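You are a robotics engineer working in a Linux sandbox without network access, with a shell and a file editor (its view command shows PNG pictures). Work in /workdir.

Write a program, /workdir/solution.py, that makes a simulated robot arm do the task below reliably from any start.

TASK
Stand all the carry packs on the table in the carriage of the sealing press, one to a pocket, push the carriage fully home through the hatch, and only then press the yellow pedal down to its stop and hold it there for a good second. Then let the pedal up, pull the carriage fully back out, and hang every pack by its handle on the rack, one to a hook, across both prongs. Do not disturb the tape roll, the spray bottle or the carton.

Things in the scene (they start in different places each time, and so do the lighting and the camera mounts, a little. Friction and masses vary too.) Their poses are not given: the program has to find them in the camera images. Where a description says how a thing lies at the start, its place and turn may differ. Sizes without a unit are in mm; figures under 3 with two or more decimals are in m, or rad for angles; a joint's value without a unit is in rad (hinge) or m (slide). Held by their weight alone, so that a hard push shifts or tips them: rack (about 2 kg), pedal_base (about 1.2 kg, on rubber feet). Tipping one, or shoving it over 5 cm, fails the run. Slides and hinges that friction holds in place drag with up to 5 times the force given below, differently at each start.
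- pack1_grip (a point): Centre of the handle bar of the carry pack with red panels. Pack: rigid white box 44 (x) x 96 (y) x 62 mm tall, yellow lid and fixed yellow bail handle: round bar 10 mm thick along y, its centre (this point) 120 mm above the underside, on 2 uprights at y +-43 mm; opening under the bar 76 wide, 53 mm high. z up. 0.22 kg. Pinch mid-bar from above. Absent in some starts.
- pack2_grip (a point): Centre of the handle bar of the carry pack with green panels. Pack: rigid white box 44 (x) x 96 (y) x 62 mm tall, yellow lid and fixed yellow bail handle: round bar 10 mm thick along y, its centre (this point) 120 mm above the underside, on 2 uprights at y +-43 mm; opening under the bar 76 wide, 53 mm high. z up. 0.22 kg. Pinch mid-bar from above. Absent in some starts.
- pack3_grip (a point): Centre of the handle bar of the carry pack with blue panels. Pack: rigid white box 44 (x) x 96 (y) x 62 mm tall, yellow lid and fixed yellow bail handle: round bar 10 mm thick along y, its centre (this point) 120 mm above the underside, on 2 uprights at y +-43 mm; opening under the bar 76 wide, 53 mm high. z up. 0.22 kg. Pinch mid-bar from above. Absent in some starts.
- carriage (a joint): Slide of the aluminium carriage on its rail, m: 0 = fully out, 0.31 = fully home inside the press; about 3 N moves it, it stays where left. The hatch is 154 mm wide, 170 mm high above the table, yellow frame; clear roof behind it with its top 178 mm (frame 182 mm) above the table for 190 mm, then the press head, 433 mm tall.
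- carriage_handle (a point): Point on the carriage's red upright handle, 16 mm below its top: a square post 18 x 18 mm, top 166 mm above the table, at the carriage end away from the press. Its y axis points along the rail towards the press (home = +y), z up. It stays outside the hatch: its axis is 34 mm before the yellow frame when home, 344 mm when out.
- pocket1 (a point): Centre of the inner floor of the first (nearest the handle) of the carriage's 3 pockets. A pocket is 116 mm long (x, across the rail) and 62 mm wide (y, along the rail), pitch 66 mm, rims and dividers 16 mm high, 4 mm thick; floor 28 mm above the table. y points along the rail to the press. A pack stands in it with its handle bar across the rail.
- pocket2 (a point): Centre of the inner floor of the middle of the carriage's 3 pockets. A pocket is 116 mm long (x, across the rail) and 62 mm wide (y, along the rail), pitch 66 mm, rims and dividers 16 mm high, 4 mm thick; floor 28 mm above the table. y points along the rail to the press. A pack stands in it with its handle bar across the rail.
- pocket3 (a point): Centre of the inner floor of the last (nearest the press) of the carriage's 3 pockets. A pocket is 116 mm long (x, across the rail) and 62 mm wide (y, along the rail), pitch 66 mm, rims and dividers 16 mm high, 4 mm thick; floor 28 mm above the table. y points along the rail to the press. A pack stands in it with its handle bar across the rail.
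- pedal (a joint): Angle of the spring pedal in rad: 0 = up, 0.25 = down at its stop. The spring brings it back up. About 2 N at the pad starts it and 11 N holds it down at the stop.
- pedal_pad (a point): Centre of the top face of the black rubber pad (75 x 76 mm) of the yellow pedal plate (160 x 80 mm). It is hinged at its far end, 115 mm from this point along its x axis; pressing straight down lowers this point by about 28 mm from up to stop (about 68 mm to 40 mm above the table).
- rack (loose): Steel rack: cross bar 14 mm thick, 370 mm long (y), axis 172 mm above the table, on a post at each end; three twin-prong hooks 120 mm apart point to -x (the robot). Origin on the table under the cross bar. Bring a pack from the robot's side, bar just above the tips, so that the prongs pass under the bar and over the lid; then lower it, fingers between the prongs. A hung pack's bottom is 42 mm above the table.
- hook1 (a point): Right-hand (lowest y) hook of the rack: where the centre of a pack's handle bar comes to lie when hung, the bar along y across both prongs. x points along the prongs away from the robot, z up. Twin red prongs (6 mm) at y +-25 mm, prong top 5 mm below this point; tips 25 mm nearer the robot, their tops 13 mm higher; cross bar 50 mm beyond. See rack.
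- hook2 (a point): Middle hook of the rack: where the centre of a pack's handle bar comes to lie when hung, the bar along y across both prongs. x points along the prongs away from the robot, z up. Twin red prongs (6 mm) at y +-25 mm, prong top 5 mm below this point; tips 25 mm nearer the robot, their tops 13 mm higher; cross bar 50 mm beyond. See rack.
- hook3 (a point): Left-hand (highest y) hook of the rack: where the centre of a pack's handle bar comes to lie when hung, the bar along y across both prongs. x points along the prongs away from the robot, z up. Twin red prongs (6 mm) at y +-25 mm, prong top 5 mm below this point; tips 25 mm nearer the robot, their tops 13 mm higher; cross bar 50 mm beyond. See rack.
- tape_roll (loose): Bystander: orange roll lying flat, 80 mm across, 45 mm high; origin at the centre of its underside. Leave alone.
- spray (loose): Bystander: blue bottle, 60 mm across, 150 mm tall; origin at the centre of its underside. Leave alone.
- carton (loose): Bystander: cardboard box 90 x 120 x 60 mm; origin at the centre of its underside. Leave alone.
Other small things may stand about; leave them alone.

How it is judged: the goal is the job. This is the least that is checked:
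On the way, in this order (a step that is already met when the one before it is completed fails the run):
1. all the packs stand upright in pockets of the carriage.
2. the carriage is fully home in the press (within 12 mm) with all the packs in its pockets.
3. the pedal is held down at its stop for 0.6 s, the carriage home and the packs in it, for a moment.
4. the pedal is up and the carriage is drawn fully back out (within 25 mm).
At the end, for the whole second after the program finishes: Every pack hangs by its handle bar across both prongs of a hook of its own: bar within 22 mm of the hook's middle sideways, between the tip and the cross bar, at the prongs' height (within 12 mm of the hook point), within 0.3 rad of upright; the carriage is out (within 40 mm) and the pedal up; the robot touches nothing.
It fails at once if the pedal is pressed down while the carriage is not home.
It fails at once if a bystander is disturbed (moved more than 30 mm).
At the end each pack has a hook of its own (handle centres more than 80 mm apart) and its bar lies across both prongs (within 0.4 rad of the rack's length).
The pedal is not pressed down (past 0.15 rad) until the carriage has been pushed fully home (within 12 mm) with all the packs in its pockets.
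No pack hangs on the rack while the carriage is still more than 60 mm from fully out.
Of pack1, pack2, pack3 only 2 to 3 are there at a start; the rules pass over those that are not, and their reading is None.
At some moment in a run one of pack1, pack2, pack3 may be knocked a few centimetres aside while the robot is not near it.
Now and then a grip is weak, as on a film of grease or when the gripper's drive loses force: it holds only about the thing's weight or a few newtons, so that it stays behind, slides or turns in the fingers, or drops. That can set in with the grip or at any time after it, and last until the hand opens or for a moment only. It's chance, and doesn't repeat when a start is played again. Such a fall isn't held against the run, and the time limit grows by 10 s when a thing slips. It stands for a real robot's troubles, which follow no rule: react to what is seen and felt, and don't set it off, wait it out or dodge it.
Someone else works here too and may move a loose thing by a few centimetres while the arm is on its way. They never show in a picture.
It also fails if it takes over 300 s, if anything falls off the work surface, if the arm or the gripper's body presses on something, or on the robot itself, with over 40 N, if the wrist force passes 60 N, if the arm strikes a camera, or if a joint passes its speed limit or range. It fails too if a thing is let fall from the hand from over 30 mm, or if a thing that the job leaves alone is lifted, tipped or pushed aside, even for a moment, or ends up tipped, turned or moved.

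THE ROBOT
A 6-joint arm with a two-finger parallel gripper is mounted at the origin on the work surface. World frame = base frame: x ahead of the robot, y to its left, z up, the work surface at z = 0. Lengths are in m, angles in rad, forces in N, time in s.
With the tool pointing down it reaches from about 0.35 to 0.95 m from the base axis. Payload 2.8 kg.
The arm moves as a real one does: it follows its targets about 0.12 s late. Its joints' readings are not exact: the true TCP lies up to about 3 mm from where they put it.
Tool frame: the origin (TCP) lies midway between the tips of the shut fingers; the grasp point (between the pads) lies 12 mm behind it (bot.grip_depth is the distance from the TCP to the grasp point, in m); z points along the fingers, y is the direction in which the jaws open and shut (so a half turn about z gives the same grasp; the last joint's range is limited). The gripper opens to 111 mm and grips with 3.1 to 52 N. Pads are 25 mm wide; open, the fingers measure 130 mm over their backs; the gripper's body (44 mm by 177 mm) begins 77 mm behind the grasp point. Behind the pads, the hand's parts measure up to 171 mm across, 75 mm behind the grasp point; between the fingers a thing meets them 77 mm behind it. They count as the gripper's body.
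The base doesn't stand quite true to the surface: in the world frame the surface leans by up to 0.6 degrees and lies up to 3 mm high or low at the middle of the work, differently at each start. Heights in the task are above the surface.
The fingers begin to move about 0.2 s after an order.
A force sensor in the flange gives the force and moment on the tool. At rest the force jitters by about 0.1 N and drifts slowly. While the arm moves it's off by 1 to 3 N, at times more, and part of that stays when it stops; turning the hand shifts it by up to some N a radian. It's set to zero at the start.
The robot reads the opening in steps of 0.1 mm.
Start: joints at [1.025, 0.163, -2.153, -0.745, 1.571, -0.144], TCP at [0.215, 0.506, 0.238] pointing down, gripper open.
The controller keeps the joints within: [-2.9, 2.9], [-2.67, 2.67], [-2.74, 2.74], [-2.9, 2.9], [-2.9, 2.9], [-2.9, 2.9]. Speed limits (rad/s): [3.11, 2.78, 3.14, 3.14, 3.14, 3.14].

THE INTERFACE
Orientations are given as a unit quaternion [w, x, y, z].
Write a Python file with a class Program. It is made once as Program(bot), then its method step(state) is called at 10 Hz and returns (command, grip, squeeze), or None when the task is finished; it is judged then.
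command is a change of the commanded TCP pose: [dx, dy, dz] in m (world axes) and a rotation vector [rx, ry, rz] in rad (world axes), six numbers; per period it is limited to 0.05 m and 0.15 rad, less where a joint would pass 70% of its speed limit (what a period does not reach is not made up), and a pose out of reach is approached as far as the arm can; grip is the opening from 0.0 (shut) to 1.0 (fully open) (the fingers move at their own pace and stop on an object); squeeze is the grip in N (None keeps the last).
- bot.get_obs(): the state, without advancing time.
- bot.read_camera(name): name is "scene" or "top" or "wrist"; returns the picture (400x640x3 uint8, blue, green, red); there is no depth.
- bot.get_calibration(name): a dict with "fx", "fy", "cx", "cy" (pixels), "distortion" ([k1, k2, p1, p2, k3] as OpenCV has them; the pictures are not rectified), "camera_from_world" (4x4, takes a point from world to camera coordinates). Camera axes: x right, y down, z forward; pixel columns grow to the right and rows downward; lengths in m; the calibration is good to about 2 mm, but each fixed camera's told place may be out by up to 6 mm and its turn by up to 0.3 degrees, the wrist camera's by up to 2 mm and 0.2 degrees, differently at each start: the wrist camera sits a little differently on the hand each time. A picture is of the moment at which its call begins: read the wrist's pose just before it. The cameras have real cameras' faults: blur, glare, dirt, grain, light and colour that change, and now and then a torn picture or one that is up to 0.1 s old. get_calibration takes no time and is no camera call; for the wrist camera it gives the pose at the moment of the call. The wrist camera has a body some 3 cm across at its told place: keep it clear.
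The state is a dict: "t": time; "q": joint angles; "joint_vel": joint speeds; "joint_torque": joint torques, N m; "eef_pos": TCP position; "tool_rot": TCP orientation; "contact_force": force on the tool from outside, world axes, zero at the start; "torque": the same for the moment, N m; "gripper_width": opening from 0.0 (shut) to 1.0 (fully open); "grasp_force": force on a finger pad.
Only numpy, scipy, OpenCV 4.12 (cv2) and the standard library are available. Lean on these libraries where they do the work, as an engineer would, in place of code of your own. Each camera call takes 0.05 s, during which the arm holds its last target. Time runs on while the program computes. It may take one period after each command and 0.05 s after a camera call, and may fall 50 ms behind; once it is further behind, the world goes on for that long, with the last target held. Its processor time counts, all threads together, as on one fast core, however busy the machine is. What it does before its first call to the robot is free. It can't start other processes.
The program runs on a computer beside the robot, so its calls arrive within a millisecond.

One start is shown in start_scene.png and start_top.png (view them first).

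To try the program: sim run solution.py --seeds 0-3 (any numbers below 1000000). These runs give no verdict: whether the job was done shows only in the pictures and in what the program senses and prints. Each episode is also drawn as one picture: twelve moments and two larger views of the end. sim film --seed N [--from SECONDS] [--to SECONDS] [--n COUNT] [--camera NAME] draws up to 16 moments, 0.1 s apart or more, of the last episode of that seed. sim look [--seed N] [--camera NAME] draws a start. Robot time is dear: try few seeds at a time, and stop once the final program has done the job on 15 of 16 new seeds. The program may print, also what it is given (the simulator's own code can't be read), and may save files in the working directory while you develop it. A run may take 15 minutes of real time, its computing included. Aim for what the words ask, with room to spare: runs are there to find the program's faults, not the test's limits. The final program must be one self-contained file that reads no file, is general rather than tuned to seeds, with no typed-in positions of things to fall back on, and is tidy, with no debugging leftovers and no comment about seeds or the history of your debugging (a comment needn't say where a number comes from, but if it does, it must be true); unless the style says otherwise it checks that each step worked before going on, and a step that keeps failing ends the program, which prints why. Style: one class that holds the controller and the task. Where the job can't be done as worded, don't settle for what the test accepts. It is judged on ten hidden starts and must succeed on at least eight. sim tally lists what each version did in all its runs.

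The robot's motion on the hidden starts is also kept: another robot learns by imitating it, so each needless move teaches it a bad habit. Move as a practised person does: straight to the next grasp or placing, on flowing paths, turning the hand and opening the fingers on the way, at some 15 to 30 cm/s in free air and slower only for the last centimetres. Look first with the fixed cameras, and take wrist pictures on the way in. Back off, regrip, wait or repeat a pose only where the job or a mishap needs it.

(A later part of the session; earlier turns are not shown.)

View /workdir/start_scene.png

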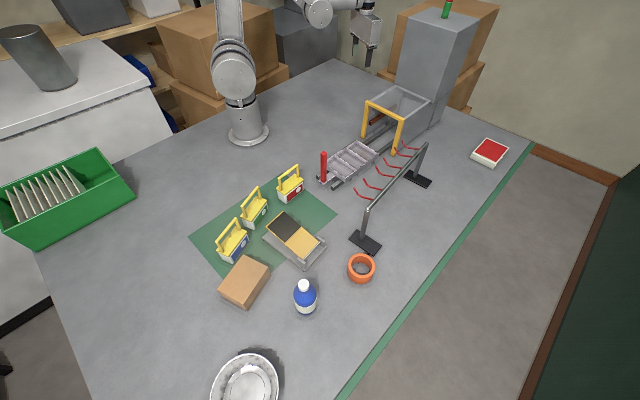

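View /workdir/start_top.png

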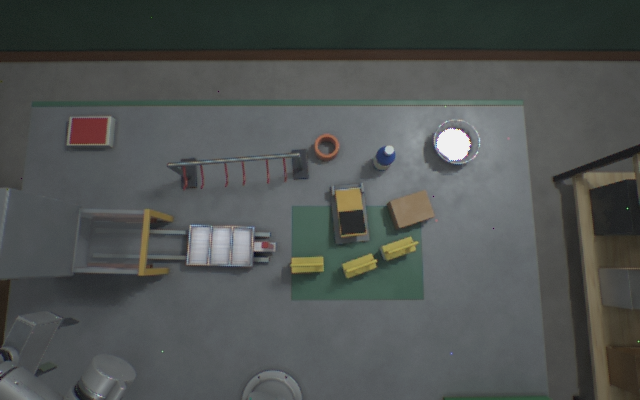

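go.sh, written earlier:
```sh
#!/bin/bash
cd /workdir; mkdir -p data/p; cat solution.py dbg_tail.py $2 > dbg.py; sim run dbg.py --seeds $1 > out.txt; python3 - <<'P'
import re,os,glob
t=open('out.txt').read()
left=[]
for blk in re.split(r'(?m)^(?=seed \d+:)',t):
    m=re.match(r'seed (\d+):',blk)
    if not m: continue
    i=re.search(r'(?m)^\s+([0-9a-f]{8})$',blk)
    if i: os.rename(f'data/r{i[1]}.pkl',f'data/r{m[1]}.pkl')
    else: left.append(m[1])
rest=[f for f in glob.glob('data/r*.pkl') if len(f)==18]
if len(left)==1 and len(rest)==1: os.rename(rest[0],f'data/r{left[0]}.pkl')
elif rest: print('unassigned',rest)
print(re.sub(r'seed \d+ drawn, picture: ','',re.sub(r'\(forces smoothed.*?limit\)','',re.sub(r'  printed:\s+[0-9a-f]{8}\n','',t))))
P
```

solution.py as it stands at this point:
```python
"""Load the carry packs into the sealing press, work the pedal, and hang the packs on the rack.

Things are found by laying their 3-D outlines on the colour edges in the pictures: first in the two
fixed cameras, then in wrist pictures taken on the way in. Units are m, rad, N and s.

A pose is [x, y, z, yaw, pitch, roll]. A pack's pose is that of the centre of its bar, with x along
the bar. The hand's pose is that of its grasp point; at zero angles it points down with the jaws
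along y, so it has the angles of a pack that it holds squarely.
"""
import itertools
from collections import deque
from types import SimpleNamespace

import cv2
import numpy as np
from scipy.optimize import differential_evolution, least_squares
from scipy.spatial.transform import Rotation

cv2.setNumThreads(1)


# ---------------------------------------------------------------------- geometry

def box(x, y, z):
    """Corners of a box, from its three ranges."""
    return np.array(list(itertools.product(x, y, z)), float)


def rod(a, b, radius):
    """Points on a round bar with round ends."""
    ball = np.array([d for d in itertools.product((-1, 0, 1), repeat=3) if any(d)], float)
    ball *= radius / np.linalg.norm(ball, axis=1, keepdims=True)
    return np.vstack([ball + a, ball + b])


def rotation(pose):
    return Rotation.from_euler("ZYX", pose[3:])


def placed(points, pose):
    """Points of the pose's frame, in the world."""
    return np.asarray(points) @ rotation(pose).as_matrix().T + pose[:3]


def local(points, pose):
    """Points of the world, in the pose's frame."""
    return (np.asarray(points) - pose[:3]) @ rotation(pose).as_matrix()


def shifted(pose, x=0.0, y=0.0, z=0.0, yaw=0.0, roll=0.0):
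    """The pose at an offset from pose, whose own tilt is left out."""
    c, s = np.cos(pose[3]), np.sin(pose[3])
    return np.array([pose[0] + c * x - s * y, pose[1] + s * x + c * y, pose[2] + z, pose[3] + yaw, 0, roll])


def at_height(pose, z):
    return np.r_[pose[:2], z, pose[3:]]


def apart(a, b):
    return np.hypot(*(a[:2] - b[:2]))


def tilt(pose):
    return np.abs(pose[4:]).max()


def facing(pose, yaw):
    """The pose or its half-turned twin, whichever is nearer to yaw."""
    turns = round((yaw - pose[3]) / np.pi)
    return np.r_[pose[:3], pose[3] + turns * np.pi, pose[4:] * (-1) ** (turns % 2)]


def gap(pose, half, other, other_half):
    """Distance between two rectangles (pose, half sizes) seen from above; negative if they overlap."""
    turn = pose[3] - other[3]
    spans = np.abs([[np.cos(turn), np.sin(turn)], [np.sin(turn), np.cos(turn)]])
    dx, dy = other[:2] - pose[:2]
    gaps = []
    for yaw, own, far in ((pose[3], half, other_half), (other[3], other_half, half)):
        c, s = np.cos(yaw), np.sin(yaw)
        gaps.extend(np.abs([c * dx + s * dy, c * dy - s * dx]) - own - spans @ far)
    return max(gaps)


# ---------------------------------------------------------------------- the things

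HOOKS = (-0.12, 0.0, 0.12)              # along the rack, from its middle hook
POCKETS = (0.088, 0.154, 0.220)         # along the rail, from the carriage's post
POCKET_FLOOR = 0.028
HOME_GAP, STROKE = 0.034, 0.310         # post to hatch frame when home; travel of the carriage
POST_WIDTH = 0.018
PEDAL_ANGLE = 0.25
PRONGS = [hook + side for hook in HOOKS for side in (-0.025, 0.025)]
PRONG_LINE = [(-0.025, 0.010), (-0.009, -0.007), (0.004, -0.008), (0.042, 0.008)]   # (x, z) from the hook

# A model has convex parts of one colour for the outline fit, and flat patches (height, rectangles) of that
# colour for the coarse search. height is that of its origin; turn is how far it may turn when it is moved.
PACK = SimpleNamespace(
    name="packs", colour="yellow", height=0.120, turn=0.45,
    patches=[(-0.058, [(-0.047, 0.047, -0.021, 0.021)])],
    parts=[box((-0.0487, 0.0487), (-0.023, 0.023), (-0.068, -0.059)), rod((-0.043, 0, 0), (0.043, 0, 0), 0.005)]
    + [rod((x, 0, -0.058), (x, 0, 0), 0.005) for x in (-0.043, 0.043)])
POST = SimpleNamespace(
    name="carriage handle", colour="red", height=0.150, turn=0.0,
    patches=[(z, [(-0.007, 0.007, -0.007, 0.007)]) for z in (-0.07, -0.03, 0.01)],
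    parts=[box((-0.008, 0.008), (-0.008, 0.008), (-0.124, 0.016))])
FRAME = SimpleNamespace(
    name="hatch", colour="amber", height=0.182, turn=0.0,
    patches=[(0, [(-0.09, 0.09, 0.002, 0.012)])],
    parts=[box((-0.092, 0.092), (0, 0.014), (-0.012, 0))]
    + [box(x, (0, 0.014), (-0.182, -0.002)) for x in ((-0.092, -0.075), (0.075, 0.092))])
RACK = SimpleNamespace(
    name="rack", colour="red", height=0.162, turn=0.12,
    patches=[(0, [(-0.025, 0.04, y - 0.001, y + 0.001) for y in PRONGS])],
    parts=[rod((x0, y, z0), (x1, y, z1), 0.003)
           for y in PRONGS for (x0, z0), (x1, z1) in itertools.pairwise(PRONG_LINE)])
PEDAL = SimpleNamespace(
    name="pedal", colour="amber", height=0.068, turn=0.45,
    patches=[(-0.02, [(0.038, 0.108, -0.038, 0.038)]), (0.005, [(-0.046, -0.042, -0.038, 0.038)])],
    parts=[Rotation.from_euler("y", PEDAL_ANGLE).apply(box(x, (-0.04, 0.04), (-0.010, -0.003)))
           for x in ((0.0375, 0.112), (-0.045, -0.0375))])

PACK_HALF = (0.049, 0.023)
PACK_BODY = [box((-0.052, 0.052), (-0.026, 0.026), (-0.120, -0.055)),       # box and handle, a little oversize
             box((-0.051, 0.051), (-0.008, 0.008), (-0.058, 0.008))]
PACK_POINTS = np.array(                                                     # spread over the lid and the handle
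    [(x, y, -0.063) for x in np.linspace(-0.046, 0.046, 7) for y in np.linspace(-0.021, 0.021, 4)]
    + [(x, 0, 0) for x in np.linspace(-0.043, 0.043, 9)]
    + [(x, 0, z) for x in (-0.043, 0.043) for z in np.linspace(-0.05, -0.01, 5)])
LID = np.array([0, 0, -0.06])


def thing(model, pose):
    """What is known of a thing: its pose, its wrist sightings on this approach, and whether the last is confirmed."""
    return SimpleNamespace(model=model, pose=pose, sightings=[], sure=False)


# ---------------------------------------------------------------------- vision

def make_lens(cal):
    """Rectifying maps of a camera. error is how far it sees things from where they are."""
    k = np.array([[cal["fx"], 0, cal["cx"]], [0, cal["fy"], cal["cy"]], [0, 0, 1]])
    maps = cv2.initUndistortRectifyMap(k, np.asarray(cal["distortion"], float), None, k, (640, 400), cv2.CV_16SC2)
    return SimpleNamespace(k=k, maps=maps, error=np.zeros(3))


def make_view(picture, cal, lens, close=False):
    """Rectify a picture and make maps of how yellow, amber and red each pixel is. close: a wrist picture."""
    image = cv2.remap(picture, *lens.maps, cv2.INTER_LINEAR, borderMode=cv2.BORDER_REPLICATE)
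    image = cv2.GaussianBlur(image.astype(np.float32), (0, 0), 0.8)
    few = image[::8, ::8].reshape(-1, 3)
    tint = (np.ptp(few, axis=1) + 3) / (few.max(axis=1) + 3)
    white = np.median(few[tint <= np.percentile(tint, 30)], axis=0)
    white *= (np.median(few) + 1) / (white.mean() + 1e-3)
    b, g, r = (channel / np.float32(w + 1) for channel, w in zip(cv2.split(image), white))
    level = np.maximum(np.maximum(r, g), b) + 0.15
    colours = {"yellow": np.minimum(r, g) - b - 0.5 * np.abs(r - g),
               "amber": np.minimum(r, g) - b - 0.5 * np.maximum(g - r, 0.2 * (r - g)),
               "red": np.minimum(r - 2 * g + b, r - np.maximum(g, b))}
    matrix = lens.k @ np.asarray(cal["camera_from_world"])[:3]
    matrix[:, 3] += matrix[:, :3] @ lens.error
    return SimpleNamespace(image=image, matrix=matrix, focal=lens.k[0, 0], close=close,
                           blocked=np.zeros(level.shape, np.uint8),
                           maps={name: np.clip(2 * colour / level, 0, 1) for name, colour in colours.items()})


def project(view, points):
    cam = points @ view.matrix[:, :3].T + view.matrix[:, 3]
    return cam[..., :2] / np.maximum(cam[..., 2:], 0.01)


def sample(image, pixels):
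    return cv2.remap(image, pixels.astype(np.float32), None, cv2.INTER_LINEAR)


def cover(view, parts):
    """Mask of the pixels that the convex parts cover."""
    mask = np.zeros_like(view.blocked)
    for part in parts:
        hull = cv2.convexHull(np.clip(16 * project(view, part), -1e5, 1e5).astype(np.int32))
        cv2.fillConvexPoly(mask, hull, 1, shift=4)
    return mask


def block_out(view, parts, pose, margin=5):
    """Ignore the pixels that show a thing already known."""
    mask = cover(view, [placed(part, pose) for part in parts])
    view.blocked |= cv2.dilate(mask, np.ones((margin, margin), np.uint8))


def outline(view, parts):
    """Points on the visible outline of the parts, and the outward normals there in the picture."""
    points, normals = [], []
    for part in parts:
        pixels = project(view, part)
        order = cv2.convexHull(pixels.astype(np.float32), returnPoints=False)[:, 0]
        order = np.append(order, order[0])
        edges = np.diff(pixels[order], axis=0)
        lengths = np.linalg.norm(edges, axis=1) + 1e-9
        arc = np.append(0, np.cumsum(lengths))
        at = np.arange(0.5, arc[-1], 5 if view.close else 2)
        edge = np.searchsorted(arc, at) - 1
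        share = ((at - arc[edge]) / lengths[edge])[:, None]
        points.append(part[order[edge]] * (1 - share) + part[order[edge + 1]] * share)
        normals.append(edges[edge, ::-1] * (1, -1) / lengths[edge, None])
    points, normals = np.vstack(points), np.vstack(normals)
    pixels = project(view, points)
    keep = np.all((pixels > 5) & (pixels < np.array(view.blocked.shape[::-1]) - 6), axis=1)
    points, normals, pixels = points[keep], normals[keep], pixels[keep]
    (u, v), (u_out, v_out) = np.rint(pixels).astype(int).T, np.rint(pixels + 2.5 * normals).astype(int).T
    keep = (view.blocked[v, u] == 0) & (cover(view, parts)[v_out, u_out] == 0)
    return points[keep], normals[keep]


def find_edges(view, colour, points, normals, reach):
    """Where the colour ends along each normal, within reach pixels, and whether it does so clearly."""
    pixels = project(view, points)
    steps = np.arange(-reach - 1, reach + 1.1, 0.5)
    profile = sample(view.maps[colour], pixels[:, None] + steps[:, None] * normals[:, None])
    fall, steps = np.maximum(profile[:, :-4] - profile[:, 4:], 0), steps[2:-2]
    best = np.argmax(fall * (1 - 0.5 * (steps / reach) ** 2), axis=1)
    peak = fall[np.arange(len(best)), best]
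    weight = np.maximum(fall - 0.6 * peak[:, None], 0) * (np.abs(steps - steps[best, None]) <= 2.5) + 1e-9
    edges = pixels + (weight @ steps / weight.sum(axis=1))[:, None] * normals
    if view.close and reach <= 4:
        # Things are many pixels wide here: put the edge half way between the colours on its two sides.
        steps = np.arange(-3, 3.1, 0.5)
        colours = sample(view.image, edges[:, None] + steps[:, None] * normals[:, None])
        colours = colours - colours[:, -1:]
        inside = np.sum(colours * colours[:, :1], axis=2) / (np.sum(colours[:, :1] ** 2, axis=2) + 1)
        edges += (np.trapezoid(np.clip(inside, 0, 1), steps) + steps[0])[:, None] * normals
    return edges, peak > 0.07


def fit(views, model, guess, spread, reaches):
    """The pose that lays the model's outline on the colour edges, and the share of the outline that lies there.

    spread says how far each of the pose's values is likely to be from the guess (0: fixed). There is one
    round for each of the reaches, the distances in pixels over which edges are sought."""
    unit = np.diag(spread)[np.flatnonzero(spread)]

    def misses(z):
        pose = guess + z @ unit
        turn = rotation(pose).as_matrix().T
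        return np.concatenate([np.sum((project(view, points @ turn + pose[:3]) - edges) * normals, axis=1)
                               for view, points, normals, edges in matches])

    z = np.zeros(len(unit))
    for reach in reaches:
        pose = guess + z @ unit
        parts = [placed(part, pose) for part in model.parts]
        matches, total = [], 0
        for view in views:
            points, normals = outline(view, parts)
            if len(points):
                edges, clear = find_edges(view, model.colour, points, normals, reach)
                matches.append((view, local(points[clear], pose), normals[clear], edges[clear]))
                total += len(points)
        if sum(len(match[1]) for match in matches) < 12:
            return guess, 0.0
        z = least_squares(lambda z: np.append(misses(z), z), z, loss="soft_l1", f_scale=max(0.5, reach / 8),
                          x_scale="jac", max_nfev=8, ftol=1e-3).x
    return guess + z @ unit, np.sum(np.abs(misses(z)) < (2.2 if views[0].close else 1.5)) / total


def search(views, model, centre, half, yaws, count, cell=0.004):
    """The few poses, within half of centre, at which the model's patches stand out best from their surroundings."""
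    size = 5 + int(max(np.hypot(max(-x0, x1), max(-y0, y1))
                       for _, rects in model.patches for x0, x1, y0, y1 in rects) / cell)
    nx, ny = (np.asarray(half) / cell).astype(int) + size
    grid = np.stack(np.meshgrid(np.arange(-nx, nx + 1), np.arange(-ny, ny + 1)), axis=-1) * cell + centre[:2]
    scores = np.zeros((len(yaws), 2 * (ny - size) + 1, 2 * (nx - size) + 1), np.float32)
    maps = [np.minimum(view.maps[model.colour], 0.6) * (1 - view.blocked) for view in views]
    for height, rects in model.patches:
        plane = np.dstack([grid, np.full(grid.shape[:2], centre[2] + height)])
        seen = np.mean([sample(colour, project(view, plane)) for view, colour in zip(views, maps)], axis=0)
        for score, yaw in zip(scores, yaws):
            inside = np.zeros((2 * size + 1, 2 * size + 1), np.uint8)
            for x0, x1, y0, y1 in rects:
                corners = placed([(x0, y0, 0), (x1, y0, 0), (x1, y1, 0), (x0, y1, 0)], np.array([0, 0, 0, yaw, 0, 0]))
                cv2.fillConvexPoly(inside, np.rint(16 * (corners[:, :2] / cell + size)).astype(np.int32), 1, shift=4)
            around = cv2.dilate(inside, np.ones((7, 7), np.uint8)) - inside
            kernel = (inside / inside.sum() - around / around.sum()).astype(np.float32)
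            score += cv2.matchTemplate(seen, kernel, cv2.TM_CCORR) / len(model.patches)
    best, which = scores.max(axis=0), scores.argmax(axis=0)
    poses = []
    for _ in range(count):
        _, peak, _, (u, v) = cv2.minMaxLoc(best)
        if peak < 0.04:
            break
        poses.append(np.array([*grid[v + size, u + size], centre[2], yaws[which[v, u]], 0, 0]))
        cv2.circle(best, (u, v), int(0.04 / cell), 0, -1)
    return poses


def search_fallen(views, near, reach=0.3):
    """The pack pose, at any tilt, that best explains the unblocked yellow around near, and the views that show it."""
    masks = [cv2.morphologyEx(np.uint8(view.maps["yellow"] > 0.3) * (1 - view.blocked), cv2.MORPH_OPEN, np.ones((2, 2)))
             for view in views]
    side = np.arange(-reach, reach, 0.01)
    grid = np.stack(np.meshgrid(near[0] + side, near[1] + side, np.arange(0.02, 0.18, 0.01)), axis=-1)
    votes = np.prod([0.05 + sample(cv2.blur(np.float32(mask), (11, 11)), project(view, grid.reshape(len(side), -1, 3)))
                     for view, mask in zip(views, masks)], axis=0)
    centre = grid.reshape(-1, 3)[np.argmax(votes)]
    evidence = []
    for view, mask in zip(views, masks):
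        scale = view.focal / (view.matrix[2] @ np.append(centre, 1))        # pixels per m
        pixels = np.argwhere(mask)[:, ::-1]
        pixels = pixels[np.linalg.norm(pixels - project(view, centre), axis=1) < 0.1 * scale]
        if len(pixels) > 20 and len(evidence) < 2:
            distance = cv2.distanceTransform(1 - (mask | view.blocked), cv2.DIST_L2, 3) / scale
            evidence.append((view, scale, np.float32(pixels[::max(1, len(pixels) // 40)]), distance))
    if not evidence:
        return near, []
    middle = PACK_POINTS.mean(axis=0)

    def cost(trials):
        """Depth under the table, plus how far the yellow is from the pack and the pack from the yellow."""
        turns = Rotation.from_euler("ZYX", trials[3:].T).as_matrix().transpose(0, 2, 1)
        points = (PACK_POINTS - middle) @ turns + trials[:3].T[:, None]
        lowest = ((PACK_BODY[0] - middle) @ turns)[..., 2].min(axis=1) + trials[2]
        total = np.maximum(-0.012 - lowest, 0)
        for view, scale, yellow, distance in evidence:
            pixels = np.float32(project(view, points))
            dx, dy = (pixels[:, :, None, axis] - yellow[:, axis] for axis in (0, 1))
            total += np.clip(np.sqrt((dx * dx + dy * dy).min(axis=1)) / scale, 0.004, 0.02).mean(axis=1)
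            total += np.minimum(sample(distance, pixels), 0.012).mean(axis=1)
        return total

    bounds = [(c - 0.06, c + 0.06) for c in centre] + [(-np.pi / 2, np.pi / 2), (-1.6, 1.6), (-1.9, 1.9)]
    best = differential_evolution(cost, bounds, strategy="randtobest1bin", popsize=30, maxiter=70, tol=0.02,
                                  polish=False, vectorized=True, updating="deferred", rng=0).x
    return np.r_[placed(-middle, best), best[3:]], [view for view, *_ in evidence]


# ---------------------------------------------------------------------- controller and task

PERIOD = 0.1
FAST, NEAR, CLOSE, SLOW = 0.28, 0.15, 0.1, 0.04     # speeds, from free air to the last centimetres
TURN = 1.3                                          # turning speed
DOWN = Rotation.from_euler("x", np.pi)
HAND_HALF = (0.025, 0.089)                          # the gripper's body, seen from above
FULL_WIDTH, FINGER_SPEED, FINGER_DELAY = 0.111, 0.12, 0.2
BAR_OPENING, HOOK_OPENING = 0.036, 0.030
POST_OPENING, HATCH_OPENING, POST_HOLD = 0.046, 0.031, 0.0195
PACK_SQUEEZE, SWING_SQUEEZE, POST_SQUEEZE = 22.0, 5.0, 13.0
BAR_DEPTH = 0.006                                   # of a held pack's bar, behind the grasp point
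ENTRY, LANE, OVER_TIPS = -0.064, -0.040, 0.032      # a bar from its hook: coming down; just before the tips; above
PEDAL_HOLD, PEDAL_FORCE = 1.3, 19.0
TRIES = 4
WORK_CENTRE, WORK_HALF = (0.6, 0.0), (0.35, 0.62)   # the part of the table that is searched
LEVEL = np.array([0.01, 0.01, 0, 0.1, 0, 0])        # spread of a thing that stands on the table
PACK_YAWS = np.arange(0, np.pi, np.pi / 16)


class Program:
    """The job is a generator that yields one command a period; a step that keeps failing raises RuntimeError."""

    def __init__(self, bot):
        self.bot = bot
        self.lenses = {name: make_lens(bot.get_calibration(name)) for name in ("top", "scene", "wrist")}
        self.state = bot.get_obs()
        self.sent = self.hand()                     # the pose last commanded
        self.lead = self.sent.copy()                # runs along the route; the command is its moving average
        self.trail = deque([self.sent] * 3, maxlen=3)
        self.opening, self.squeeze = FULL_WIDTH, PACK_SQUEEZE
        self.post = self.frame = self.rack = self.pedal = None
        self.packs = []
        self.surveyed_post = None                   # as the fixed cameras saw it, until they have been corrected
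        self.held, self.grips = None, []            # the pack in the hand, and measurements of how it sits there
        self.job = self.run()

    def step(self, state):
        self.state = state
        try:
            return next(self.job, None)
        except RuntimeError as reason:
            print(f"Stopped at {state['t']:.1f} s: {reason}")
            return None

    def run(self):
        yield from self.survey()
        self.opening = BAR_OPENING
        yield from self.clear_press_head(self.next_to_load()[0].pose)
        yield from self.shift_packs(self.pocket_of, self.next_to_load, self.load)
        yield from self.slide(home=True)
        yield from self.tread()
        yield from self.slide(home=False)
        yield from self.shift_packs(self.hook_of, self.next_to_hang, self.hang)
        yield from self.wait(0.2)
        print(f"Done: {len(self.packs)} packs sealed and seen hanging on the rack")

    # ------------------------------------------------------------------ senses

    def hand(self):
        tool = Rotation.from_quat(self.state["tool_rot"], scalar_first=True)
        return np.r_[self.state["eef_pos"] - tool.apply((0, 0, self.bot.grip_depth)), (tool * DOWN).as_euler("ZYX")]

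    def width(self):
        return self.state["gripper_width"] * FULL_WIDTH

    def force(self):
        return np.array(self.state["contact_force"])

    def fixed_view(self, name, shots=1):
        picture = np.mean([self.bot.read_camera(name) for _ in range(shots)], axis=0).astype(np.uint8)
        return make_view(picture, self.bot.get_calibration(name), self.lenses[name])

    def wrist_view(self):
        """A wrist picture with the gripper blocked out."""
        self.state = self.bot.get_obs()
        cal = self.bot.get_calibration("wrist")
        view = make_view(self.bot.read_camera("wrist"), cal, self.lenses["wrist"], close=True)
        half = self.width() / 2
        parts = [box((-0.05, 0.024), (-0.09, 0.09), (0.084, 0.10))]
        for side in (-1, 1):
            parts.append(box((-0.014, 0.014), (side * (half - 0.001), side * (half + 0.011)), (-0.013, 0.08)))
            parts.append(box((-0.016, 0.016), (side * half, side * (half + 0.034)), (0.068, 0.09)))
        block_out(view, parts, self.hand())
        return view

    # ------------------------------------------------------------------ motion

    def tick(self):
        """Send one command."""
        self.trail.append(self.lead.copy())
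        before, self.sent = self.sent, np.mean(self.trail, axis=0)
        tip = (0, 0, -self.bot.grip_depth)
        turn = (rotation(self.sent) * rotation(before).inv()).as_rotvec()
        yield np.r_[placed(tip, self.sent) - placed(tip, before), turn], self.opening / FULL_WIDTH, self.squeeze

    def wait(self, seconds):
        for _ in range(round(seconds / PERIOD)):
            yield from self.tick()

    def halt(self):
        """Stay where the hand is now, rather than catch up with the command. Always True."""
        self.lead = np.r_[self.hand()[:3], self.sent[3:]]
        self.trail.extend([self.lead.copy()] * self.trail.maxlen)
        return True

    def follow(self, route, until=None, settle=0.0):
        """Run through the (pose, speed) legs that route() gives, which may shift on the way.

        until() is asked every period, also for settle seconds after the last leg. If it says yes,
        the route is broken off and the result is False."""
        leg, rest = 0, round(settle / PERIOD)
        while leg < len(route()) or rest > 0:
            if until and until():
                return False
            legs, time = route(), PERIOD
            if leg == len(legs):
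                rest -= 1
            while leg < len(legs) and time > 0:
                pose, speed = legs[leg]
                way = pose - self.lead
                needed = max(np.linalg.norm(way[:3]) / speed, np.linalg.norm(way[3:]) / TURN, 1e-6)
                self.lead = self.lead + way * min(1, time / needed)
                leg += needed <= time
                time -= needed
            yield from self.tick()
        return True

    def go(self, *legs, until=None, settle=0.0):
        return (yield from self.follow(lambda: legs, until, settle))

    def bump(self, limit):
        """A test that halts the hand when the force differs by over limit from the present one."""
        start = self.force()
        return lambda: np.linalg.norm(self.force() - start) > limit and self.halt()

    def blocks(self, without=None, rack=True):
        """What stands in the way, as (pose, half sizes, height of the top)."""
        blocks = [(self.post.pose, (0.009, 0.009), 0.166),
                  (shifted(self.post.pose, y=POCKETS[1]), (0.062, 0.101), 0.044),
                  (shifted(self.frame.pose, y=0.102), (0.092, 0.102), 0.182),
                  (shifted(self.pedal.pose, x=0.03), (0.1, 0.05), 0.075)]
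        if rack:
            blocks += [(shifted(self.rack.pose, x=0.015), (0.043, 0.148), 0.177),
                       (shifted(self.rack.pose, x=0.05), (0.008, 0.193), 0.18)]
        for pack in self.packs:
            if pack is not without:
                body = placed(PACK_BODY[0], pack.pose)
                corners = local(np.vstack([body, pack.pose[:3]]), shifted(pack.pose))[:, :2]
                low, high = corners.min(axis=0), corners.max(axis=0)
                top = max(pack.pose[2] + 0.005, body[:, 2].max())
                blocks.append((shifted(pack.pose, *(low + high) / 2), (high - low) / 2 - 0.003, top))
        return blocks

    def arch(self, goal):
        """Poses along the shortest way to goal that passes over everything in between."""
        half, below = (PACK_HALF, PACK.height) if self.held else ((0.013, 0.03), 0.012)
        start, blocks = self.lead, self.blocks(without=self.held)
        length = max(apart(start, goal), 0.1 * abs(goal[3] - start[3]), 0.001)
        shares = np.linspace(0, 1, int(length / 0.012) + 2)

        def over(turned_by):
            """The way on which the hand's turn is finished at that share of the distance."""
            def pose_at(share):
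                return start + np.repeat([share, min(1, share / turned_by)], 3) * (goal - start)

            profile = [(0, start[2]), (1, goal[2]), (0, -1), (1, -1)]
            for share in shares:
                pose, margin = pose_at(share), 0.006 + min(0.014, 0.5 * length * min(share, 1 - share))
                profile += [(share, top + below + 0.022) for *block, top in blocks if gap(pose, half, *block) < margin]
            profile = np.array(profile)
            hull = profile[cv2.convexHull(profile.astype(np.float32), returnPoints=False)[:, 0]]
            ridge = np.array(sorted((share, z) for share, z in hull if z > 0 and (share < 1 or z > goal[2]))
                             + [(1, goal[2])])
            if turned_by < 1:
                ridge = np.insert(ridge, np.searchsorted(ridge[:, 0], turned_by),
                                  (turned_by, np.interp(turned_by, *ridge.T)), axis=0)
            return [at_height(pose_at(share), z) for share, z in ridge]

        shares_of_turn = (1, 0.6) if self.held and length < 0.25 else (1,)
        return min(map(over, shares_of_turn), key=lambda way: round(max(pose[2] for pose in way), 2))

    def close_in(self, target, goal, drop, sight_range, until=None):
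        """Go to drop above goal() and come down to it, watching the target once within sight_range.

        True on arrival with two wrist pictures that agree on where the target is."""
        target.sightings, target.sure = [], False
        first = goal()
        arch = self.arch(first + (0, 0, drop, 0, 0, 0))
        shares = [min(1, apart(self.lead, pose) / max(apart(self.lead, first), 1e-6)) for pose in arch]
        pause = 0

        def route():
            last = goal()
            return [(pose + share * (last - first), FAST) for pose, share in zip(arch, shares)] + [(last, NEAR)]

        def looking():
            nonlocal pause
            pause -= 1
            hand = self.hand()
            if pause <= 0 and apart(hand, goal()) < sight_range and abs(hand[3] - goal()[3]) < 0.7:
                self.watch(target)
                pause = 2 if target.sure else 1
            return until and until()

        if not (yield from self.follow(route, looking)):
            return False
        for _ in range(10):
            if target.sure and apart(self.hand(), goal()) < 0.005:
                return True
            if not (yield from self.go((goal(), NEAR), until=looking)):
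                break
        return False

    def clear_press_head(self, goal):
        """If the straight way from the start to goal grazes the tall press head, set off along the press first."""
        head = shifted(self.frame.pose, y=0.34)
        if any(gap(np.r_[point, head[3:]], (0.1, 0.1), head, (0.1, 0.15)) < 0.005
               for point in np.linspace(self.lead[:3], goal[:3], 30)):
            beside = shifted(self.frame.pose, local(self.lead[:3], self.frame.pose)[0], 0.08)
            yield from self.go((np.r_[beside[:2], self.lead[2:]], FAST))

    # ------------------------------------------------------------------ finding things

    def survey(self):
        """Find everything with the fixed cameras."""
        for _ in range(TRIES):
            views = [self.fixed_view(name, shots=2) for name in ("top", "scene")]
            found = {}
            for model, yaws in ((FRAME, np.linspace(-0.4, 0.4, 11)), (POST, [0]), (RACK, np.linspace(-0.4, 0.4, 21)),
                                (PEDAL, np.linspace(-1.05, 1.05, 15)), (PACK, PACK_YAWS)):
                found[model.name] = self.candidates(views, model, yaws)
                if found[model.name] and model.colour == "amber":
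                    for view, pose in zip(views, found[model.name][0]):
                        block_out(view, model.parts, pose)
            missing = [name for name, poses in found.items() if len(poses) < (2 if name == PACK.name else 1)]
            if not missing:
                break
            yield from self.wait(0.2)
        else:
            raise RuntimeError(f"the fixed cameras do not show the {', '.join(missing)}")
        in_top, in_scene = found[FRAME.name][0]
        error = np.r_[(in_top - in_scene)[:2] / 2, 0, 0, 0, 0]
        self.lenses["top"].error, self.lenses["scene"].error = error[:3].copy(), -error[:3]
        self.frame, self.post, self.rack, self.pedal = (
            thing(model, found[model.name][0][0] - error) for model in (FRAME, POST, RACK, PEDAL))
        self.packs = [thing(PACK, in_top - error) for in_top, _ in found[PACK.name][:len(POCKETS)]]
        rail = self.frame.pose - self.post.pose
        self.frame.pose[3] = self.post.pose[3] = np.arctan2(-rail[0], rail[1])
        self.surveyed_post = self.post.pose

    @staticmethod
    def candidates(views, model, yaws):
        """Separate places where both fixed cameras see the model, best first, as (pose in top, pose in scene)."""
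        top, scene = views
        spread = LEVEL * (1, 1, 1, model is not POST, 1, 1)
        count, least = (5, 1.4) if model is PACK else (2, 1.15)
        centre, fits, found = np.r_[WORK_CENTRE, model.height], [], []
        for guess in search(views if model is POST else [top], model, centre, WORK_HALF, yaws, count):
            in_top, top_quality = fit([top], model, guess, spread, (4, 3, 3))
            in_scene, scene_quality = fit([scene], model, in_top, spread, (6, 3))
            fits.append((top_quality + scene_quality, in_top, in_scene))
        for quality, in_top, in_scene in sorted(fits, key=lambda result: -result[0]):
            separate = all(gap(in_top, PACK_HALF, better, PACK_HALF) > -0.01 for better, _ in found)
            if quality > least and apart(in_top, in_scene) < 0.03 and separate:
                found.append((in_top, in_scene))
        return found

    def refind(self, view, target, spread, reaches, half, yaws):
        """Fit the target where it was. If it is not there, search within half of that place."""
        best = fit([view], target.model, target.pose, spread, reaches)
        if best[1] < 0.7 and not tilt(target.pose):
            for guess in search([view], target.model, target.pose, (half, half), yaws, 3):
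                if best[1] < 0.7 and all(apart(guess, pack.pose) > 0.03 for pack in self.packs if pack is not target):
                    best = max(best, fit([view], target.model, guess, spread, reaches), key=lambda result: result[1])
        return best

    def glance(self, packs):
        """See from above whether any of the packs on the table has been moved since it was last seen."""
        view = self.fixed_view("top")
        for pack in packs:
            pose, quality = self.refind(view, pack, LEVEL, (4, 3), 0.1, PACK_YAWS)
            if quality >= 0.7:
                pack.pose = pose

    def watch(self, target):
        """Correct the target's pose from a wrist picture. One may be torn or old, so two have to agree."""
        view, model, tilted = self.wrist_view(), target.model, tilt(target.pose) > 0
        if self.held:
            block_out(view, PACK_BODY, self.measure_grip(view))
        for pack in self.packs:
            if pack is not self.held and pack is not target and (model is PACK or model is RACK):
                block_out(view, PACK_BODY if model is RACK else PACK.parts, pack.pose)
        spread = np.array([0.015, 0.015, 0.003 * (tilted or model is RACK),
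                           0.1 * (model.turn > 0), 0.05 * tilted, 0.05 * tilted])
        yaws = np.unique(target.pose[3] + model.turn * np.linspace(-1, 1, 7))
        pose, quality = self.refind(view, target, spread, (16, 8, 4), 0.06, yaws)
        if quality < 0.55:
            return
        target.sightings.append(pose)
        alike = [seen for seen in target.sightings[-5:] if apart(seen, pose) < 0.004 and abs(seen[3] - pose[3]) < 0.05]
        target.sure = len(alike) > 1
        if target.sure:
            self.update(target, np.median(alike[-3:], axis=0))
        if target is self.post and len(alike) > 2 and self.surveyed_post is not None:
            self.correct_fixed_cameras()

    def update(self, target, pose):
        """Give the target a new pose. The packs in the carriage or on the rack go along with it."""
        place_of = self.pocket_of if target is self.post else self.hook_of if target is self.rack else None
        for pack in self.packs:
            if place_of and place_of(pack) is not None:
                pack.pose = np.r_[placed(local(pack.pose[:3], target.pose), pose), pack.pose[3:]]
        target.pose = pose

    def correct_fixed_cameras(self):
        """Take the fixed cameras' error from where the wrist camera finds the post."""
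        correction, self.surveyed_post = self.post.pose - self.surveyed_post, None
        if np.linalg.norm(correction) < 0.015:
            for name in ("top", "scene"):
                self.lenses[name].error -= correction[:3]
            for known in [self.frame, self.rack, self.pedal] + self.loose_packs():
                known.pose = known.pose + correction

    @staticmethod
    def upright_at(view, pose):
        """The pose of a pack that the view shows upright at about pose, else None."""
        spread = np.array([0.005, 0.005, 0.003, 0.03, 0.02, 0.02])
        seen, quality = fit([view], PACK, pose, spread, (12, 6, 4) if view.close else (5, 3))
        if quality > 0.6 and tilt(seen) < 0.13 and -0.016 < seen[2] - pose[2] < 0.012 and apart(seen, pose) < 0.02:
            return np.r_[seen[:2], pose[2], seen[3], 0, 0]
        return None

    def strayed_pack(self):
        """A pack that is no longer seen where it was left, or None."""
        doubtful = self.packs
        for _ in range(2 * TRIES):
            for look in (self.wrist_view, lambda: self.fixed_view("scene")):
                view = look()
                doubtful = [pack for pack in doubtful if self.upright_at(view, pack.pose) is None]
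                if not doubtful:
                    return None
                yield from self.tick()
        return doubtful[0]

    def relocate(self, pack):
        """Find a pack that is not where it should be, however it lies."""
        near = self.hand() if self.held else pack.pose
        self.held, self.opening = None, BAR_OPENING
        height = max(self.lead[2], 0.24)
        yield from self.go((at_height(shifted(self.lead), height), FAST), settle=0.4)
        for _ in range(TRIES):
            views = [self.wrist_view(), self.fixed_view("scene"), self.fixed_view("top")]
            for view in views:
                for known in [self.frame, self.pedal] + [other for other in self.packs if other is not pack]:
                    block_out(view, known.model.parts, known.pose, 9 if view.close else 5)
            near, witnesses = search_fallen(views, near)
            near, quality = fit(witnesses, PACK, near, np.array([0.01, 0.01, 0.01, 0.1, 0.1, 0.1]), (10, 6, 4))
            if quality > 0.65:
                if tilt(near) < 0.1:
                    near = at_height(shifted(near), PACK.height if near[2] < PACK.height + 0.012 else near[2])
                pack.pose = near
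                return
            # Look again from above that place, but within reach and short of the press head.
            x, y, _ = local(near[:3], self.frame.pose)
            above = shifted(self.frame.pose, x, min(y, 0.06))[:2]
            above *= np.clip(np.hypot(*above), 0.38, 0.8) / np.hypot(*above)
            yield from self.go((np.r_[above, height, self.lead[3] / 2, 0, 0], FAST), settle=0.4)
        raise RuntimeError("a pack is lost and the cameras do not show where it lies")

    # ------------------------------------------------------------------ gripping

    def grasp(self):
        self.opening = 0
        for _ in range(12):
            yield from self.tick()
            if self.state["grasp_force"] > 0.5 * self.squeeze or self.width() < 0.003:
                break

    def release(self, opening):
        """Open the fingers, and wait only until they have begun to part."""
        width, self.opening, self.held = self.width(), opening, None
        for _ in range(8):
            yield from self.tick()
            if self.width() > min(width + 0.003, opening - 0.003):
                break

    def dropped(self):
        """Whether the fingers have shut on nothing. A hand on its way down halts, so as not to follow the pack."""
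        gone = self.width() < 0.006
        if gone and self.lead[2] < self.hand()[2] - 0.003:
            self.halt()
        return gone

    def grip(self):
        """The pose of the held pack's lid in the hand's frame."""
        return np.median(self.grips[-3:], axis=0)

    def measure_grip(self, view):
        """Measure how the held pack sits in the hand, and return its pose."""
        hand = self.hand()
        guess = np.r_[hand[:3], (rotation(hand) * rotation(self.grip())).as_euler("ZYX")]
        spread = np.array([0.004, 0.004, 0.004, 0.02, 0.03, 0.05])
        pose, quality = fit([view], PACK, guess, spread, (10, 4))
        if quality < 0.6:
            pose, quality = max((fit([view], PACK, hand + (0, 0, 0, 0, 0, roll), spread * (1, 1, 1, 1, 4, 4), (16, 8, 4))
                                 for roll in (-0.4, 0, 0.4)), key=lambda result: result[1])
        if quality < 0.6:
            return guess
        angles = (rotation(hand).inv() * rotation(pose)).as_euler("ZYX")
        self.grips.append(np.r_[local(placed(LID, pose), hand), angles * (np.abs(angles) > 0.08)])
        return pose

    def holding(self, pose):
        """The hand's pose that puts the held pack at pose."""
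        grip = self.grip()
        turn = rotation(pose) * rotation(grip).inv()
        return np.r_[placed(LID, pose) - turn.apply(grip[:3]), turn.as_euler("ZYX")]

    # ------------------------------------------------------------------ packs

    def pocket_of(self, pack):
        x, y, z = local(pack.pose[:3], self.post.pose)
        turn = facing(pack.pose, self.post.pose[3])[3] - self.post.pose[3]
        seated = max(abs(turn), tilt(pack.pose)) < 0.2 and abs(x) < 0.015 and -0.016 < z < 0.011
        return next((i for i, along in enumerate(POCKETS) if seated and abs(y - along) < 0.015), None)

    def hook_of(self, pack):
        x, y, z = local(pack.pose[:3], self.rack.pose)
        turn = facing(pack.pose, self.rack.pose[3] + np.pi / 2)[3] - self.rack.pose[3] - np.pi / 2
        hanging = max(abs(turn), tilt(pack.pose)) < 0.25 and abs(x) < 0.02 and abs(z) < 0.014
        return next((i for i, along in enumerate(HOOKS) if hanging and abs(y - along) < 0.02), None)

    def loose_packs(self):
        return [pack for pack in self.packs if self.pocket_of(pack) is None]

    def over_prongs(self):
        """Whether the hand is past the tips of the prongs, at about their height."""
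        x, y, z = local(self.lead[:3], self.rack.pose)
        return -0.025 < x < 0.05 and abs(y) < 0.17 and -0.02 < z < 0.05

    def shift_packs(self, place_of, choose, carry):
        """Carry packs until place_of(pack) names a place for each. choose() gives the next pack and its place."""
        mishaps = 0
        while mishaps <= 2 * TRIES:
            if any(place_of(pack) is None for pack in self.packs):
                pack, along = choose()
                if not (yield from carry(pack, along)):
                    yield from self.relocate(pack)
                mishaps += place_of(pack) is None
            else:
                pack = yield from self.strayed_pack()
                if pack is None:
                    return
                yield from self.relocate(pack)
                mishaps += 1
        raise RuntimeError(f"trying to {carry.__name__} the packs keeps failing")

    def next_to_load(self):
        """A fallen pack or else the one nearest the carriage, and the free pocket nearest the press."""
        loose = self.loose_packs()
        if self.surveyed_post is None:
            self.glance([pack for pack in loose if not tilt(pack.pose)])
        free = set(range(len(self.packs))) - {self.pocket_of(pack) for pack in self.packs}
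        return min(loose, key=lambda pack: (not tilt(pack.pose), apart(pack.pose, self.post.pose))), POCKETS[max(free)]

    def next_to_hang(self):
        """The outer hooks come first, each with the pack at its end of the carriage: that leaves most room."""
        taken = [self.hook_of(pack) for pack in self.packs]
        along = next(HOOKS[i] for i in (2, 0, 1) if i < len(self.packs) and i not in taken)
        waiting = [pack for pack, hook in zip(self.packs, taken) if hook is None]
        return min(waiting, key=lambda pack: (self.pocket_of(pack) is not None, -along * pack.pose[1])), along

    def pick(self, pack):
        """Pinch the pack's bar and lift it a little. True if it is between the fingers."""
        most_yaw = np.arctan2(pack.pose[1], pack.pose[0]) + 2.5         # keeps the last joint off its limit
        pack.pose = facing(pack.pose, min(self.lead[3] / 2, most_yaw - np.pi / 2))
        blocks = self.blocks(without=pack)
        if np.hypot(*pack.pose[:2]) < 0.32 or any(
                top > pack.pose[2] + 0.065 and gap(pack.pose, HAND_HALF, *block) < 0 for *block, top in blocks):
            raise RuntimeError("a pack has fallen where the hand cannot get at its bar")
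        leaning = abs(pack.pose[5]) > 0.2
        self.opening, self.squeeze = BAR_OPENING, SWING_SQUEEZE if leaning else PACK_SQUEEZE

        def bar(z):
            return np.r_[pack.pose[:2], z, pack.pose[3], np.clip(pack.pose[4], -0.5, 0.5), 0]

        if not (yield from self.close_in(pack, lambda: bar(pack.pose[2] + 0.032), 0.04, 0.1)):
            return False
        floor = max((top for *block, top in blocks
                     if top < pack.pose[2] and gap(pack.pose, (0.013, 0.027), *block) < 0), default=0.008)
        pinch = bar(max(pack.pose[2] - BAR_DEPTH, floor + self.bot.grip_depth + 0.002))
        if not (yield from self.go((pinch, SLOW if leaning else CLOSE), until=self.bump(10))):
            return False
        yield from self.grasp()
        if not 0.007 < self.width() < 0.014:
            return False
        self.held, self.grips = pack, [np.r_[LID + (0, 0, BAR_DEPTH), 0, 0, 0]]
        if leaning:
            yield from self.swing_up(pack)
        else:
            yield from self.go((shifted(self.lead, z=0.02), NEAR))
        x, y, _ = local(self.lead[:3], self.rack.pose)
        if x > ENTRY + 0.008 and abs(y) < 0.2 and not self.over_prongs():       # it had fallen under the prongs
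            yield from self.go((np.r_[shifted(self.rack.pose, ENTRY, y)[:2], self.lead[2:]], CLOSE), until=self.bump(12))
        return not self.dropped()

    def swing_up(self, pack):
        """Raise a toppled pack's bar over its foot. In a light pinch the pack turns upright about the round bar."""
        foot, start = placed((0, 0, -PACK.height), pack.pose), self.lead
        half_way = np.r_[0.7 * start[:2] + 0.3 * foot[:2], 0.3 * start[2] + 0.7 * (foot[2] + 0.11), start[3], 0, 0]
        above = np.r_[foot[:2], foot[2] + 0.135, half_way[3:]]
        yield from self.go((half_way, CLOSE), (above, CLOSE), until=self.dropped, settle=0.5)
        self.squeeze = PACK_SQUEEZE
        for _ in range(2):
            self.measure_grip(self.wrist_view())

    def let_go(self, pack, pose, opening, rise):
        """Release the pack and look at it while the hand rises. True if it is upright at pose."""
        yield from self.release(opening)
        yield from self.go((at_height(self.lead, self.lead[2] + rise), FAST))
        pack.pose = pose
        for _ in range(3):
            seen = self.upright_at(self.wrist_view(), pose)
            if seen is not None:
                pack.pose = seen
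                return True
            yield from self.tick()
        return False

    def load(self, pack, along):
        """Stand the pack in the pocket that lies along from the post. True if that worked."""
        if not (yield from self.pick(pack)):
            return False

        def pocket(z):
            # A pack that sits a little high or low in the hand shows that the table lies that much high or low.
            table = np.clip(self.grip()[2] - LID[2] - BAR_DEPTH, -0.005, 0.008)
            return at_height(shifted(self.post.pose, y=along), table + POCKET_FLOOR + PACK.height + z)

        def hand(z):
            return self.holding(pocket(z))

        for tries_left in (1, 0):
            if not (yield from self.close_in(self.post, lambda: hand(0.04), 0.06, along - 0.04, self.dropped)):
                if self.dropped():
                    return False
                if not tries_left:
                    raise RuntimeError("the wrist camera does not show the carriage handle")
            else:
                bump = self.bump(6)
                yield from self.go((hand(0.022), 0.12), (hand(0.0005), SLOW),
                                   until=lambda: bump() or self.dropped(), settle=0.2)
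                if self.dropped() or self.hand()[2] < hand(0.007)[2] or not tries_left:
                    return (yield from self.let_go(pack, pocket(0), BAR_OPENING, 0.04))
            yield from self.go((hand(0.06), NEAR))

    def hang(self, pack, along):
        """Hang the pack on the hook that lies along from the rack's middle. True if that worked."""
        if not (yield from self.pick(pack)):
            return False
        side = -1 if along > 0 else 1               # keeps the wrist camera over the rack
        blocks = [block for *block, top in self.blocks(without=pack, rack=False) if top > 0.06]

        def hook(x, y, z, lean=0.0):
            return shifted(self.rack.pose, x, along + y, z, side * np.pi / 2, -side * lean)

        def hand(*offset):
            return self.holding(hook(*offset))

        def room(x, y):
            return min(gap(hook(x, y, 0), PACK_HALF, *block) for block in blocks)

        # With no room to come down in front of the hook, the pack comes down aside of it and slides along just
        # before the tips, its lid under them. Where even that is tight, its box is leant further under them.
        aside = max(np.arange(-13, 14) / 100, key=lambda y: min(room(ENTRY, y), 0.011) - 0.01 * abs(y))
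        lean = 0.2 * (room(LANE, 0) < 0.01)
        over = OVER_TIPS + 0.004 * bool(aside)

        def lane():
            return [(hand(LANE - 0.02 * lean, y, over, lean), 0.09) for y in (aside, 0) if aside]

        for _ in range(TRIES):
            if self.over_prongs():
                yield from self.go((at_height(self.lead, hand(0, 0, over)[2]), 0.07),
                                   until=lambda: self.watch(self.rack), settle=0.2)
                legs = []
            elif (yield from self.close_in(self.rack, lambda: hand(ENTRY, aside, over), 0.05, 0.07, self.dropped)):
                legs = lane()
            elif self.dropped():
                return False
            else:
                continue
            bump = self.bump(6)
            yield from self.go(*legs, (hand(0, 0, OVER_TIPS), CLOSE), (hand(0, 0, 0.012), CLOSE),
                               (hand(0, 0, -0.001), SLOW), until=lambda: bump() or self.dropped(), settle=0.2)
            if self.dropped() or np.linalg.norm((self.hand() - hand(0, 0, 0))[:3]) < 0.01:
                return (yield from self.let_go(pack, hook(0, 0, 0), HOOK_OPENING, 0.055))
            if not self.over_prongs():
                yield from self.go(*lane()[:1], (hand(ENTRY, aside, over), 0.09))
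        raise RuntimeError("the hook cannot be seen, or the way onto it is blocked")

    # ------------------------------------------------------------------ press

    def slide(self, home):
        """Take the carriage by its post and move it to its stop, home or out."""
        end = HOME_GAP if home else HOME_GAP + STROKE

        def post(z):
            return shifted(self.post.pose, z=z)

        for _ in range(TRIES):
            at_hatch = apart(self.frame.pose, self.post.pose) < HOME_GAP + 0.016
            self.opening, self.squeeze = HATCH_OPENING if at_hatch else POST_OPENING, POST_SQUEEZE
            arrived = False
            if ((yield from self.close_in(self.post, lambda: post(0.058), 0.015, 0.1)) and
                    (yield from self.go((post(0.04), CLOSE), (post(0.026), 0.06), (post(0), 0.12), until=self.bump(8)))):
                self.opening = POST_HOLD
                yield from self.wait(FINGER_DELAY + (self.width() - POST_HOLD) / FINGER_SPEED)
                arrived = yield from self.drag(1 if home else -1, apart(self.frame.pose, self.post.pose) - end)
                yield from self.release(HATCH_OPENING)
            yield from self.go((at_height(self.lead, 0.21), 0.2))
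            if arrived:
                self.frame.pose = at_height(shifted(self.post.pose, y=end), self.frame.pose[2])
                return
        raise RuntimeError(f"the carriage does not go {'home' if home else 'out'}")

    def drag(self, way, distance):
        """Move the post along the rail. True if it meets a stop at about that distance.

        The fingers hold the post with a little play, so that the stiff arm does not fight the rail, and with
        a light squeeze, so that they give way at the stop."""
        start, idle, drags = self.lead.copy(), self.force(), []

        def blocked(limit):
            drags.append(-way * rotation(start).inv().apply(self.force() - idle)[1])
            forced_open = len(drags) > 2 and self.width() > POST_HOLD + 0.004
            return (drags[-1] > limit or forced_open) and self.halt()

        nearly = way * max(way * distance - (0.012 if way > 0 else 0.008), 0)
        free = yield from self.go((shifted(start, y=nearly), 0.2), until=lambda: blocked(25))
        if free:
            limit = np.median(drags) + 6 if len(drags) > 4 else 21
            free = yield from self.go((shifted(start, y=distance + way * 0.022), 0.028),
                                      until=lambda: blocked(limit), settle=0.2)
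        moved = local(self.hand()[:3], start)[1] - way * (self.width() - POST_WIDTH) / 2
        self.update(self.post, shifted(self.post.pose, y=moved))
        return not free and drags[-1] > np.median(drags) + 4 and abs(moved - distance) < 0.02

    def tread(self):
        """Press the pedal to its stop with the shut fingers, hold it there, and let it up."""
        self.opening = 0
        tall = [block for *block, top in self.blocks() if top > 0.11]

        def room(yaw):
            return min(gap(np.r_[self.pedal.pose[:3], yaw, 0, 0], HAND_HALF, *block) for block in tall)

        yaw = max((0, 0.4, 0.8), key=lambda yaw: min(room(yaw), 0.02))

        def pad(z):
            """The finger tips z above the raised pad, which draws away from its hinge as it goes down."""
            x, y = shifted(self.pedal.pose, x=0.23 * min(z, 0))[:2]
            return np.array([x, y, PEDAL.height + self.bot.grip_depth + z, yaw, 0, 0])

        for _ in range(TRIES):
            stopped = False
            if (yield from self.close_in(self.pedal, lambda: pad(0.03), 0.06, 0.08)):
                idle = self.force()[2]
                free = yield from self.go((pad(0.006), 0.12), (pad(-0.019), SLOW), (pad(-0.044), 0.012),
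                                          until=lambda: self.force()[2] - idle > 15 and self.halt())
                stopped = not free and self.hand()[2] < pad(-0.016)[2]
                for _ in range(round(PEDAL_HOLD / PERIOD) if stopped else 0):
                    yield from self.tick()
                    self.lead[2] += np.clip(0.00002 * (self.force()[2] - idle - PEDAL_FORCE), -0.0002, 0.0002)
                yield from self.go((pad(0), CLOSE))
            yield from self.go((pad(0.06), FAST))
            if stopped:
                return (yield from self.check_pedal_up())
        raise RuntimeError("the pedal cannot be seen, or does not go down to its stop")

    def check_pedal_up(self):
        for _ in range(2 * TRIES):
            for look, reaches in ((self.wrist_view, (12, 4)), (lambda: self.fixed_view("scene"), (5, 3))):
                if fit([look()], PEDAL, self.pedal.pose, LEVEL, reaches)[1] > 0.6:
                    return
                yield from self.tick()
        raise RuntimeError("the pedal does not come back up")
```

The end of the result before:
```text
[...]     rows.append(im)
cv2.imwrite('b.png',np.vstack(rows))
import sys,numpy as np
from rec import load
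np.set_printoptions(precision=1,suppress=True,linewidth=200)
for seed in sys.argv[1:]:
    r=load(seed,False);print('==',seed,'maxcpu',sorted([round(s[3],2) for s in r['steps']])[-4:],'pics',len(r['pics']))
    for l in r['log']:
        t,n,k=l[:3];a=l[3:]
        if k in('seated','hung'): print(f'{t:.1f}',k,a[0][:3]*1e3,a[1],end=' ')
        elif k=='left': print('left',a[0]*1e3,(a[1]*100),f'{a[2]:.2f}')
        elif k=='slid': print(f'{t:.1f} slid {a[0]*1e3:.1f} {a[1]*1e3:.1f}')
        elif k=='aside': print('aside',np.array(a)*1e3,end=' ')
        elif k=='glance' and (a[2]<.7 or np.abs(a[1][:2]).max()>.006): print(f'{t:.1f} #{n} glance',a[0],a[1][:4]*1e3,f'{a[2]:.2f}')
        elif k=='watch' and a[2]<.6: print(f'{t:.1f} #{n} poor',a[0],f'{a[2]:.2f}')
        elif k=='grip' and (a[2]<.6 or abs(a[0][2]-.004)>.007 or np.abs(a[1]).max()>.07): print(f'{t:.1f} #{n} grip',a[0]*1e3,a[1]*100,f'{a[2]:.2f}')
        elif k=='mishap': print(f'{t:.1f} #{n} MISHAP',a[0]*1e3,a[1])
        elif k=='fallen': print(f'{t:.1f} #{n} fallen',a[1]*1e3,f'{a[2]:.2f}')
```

```bash
cd /workdir && python3 - <<'P'
s=open('solution.py').read()
def rep(a,b):
    global s
    assert s.count(a)==1,a
    s=s.replace(a,b)
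rep("""            pose, quality = max((fit([view], PACK, hand + (0, 0, 0, 0, 0, roll), spread * (1, 1, 1, 1, 4, 4), (16, 8, 4))
                                 for roll in (-0.4, 0, 0.4)), key=lambda result: result[1])
""","""            spread[4:] *= 4
            pose, quality = max((fit([view], PACK, hand + (0, 0, 0, 0, 0, roll), spread, (16, 8, 4))
                                 for roll in (-0.4, 0, 0.4)), key=lambda result: result[1])
""")
rep("""            yield from self.go((np.r_[shifted(self.rack.pose, ENTRY, y)[:2], self.lead[2:]], CLOSE), until=self.bump(12))
""","""            in_front = np.r_[shifted(self.rack.pose, ENTRY, y)[:2], self.lead[2:]]
            yield from self.go((in_front, CLOSE), until=self.bump(12))
""")
rep("""            if ((yield from self.close_in(self.post, lambda: post(0.058), 0.015, 0.1)) and
                    (yield from self.go((post(0.04), CLOSE), (post(0.026), 0.06), (post(0), 0.12), until=self.bump(8)))):
""","""            above = yield from self.close_in(self.post, lambda: post(0.058), 0.015, 0.1)
            descent = (post(0.04), CLOSE), (post(0.026), 0.06), (post(0), 0.12)
            if above and (yield from self.go(*descent, until=self.bump(8))):
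""")
open('solution.py','w').write(s)
P
awk 'length>120' solution.py; cat t9.py; ./go.sh 11,114,131,200
```

```text
import pickle,time,numpy as np,solution as S,dev_solution as D
class Bot:
    grip_depth=.0115
    def __init__(s,d): s.d=d;s.i=0
    def get_obs(s): return s.d['st']
    def get_calibration(s,n): return s.d[n+'_cal']
    def read_camera(s,n): s.i+=1;return s.d[n][s.i%2]
bad=0
for i in list(range(12))+list(range(100,140)):
    d=pickle.load(open(f'data/g{i}.pkl','rb'));a=S.Program(Bot(d));b=D.Program(Bot(d));list(a.survey());list(b.survey())
    e=max(np.abs(x.pose-y.pose)[:3].max() for x,y in zip([a.post,a.rack,a.pedal,a.frame]+a.packs,[b.post,b.rack,b.pedal,b.frame]+b.packs))
    if len(a.packs)!=len(b.packs) or e>.002: print(i,len(a.packs),len(b.packs),e)
    if list(a.clear_press_head(a.next_to_load()[0].pose)): print('detour',i,end=' ')
seed 11: ran (64.41 s, 0.26 s of it while the program computed)
  peaks : {'wrist_N': 34.99, 'joint_speed': 0.57}; upsets: ['pack3 knocked at 29.0 s']
    Done: 3 packs sealed and seen hanging on the rack
seed 114: ran (65.99 s, 0.24 s of it while the program computed)
  peaks : {'wrist_N': 35.46, 'joint_speed': 0.61}; upsets: ['pack1 knocked at 9.5 s']
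    Done: 3 packs sealed and seen hanging on the rack
seed 131: ran (63.71 s, 0.26 s of it while the program computed)
  peaks : {'wrist_N': 37.23, 'joint_speed': 0.59}
    Done: 3 packs sealed and seen hanging on the rack
seed 200: ran (47.72 s, 0.27 s of it while the program computed)
  peaks : {'wrist_N': 37.42, 'joint_speed': 0.6}
    Done: 2 packs sealed and seen hanging on the rack
/workdir/pics/film_105_11.png
/workdir/pics/film_105_114.png
/workdir/pics/film_105_131.png
/workdir/pics/film_105_200.png
4 run
```

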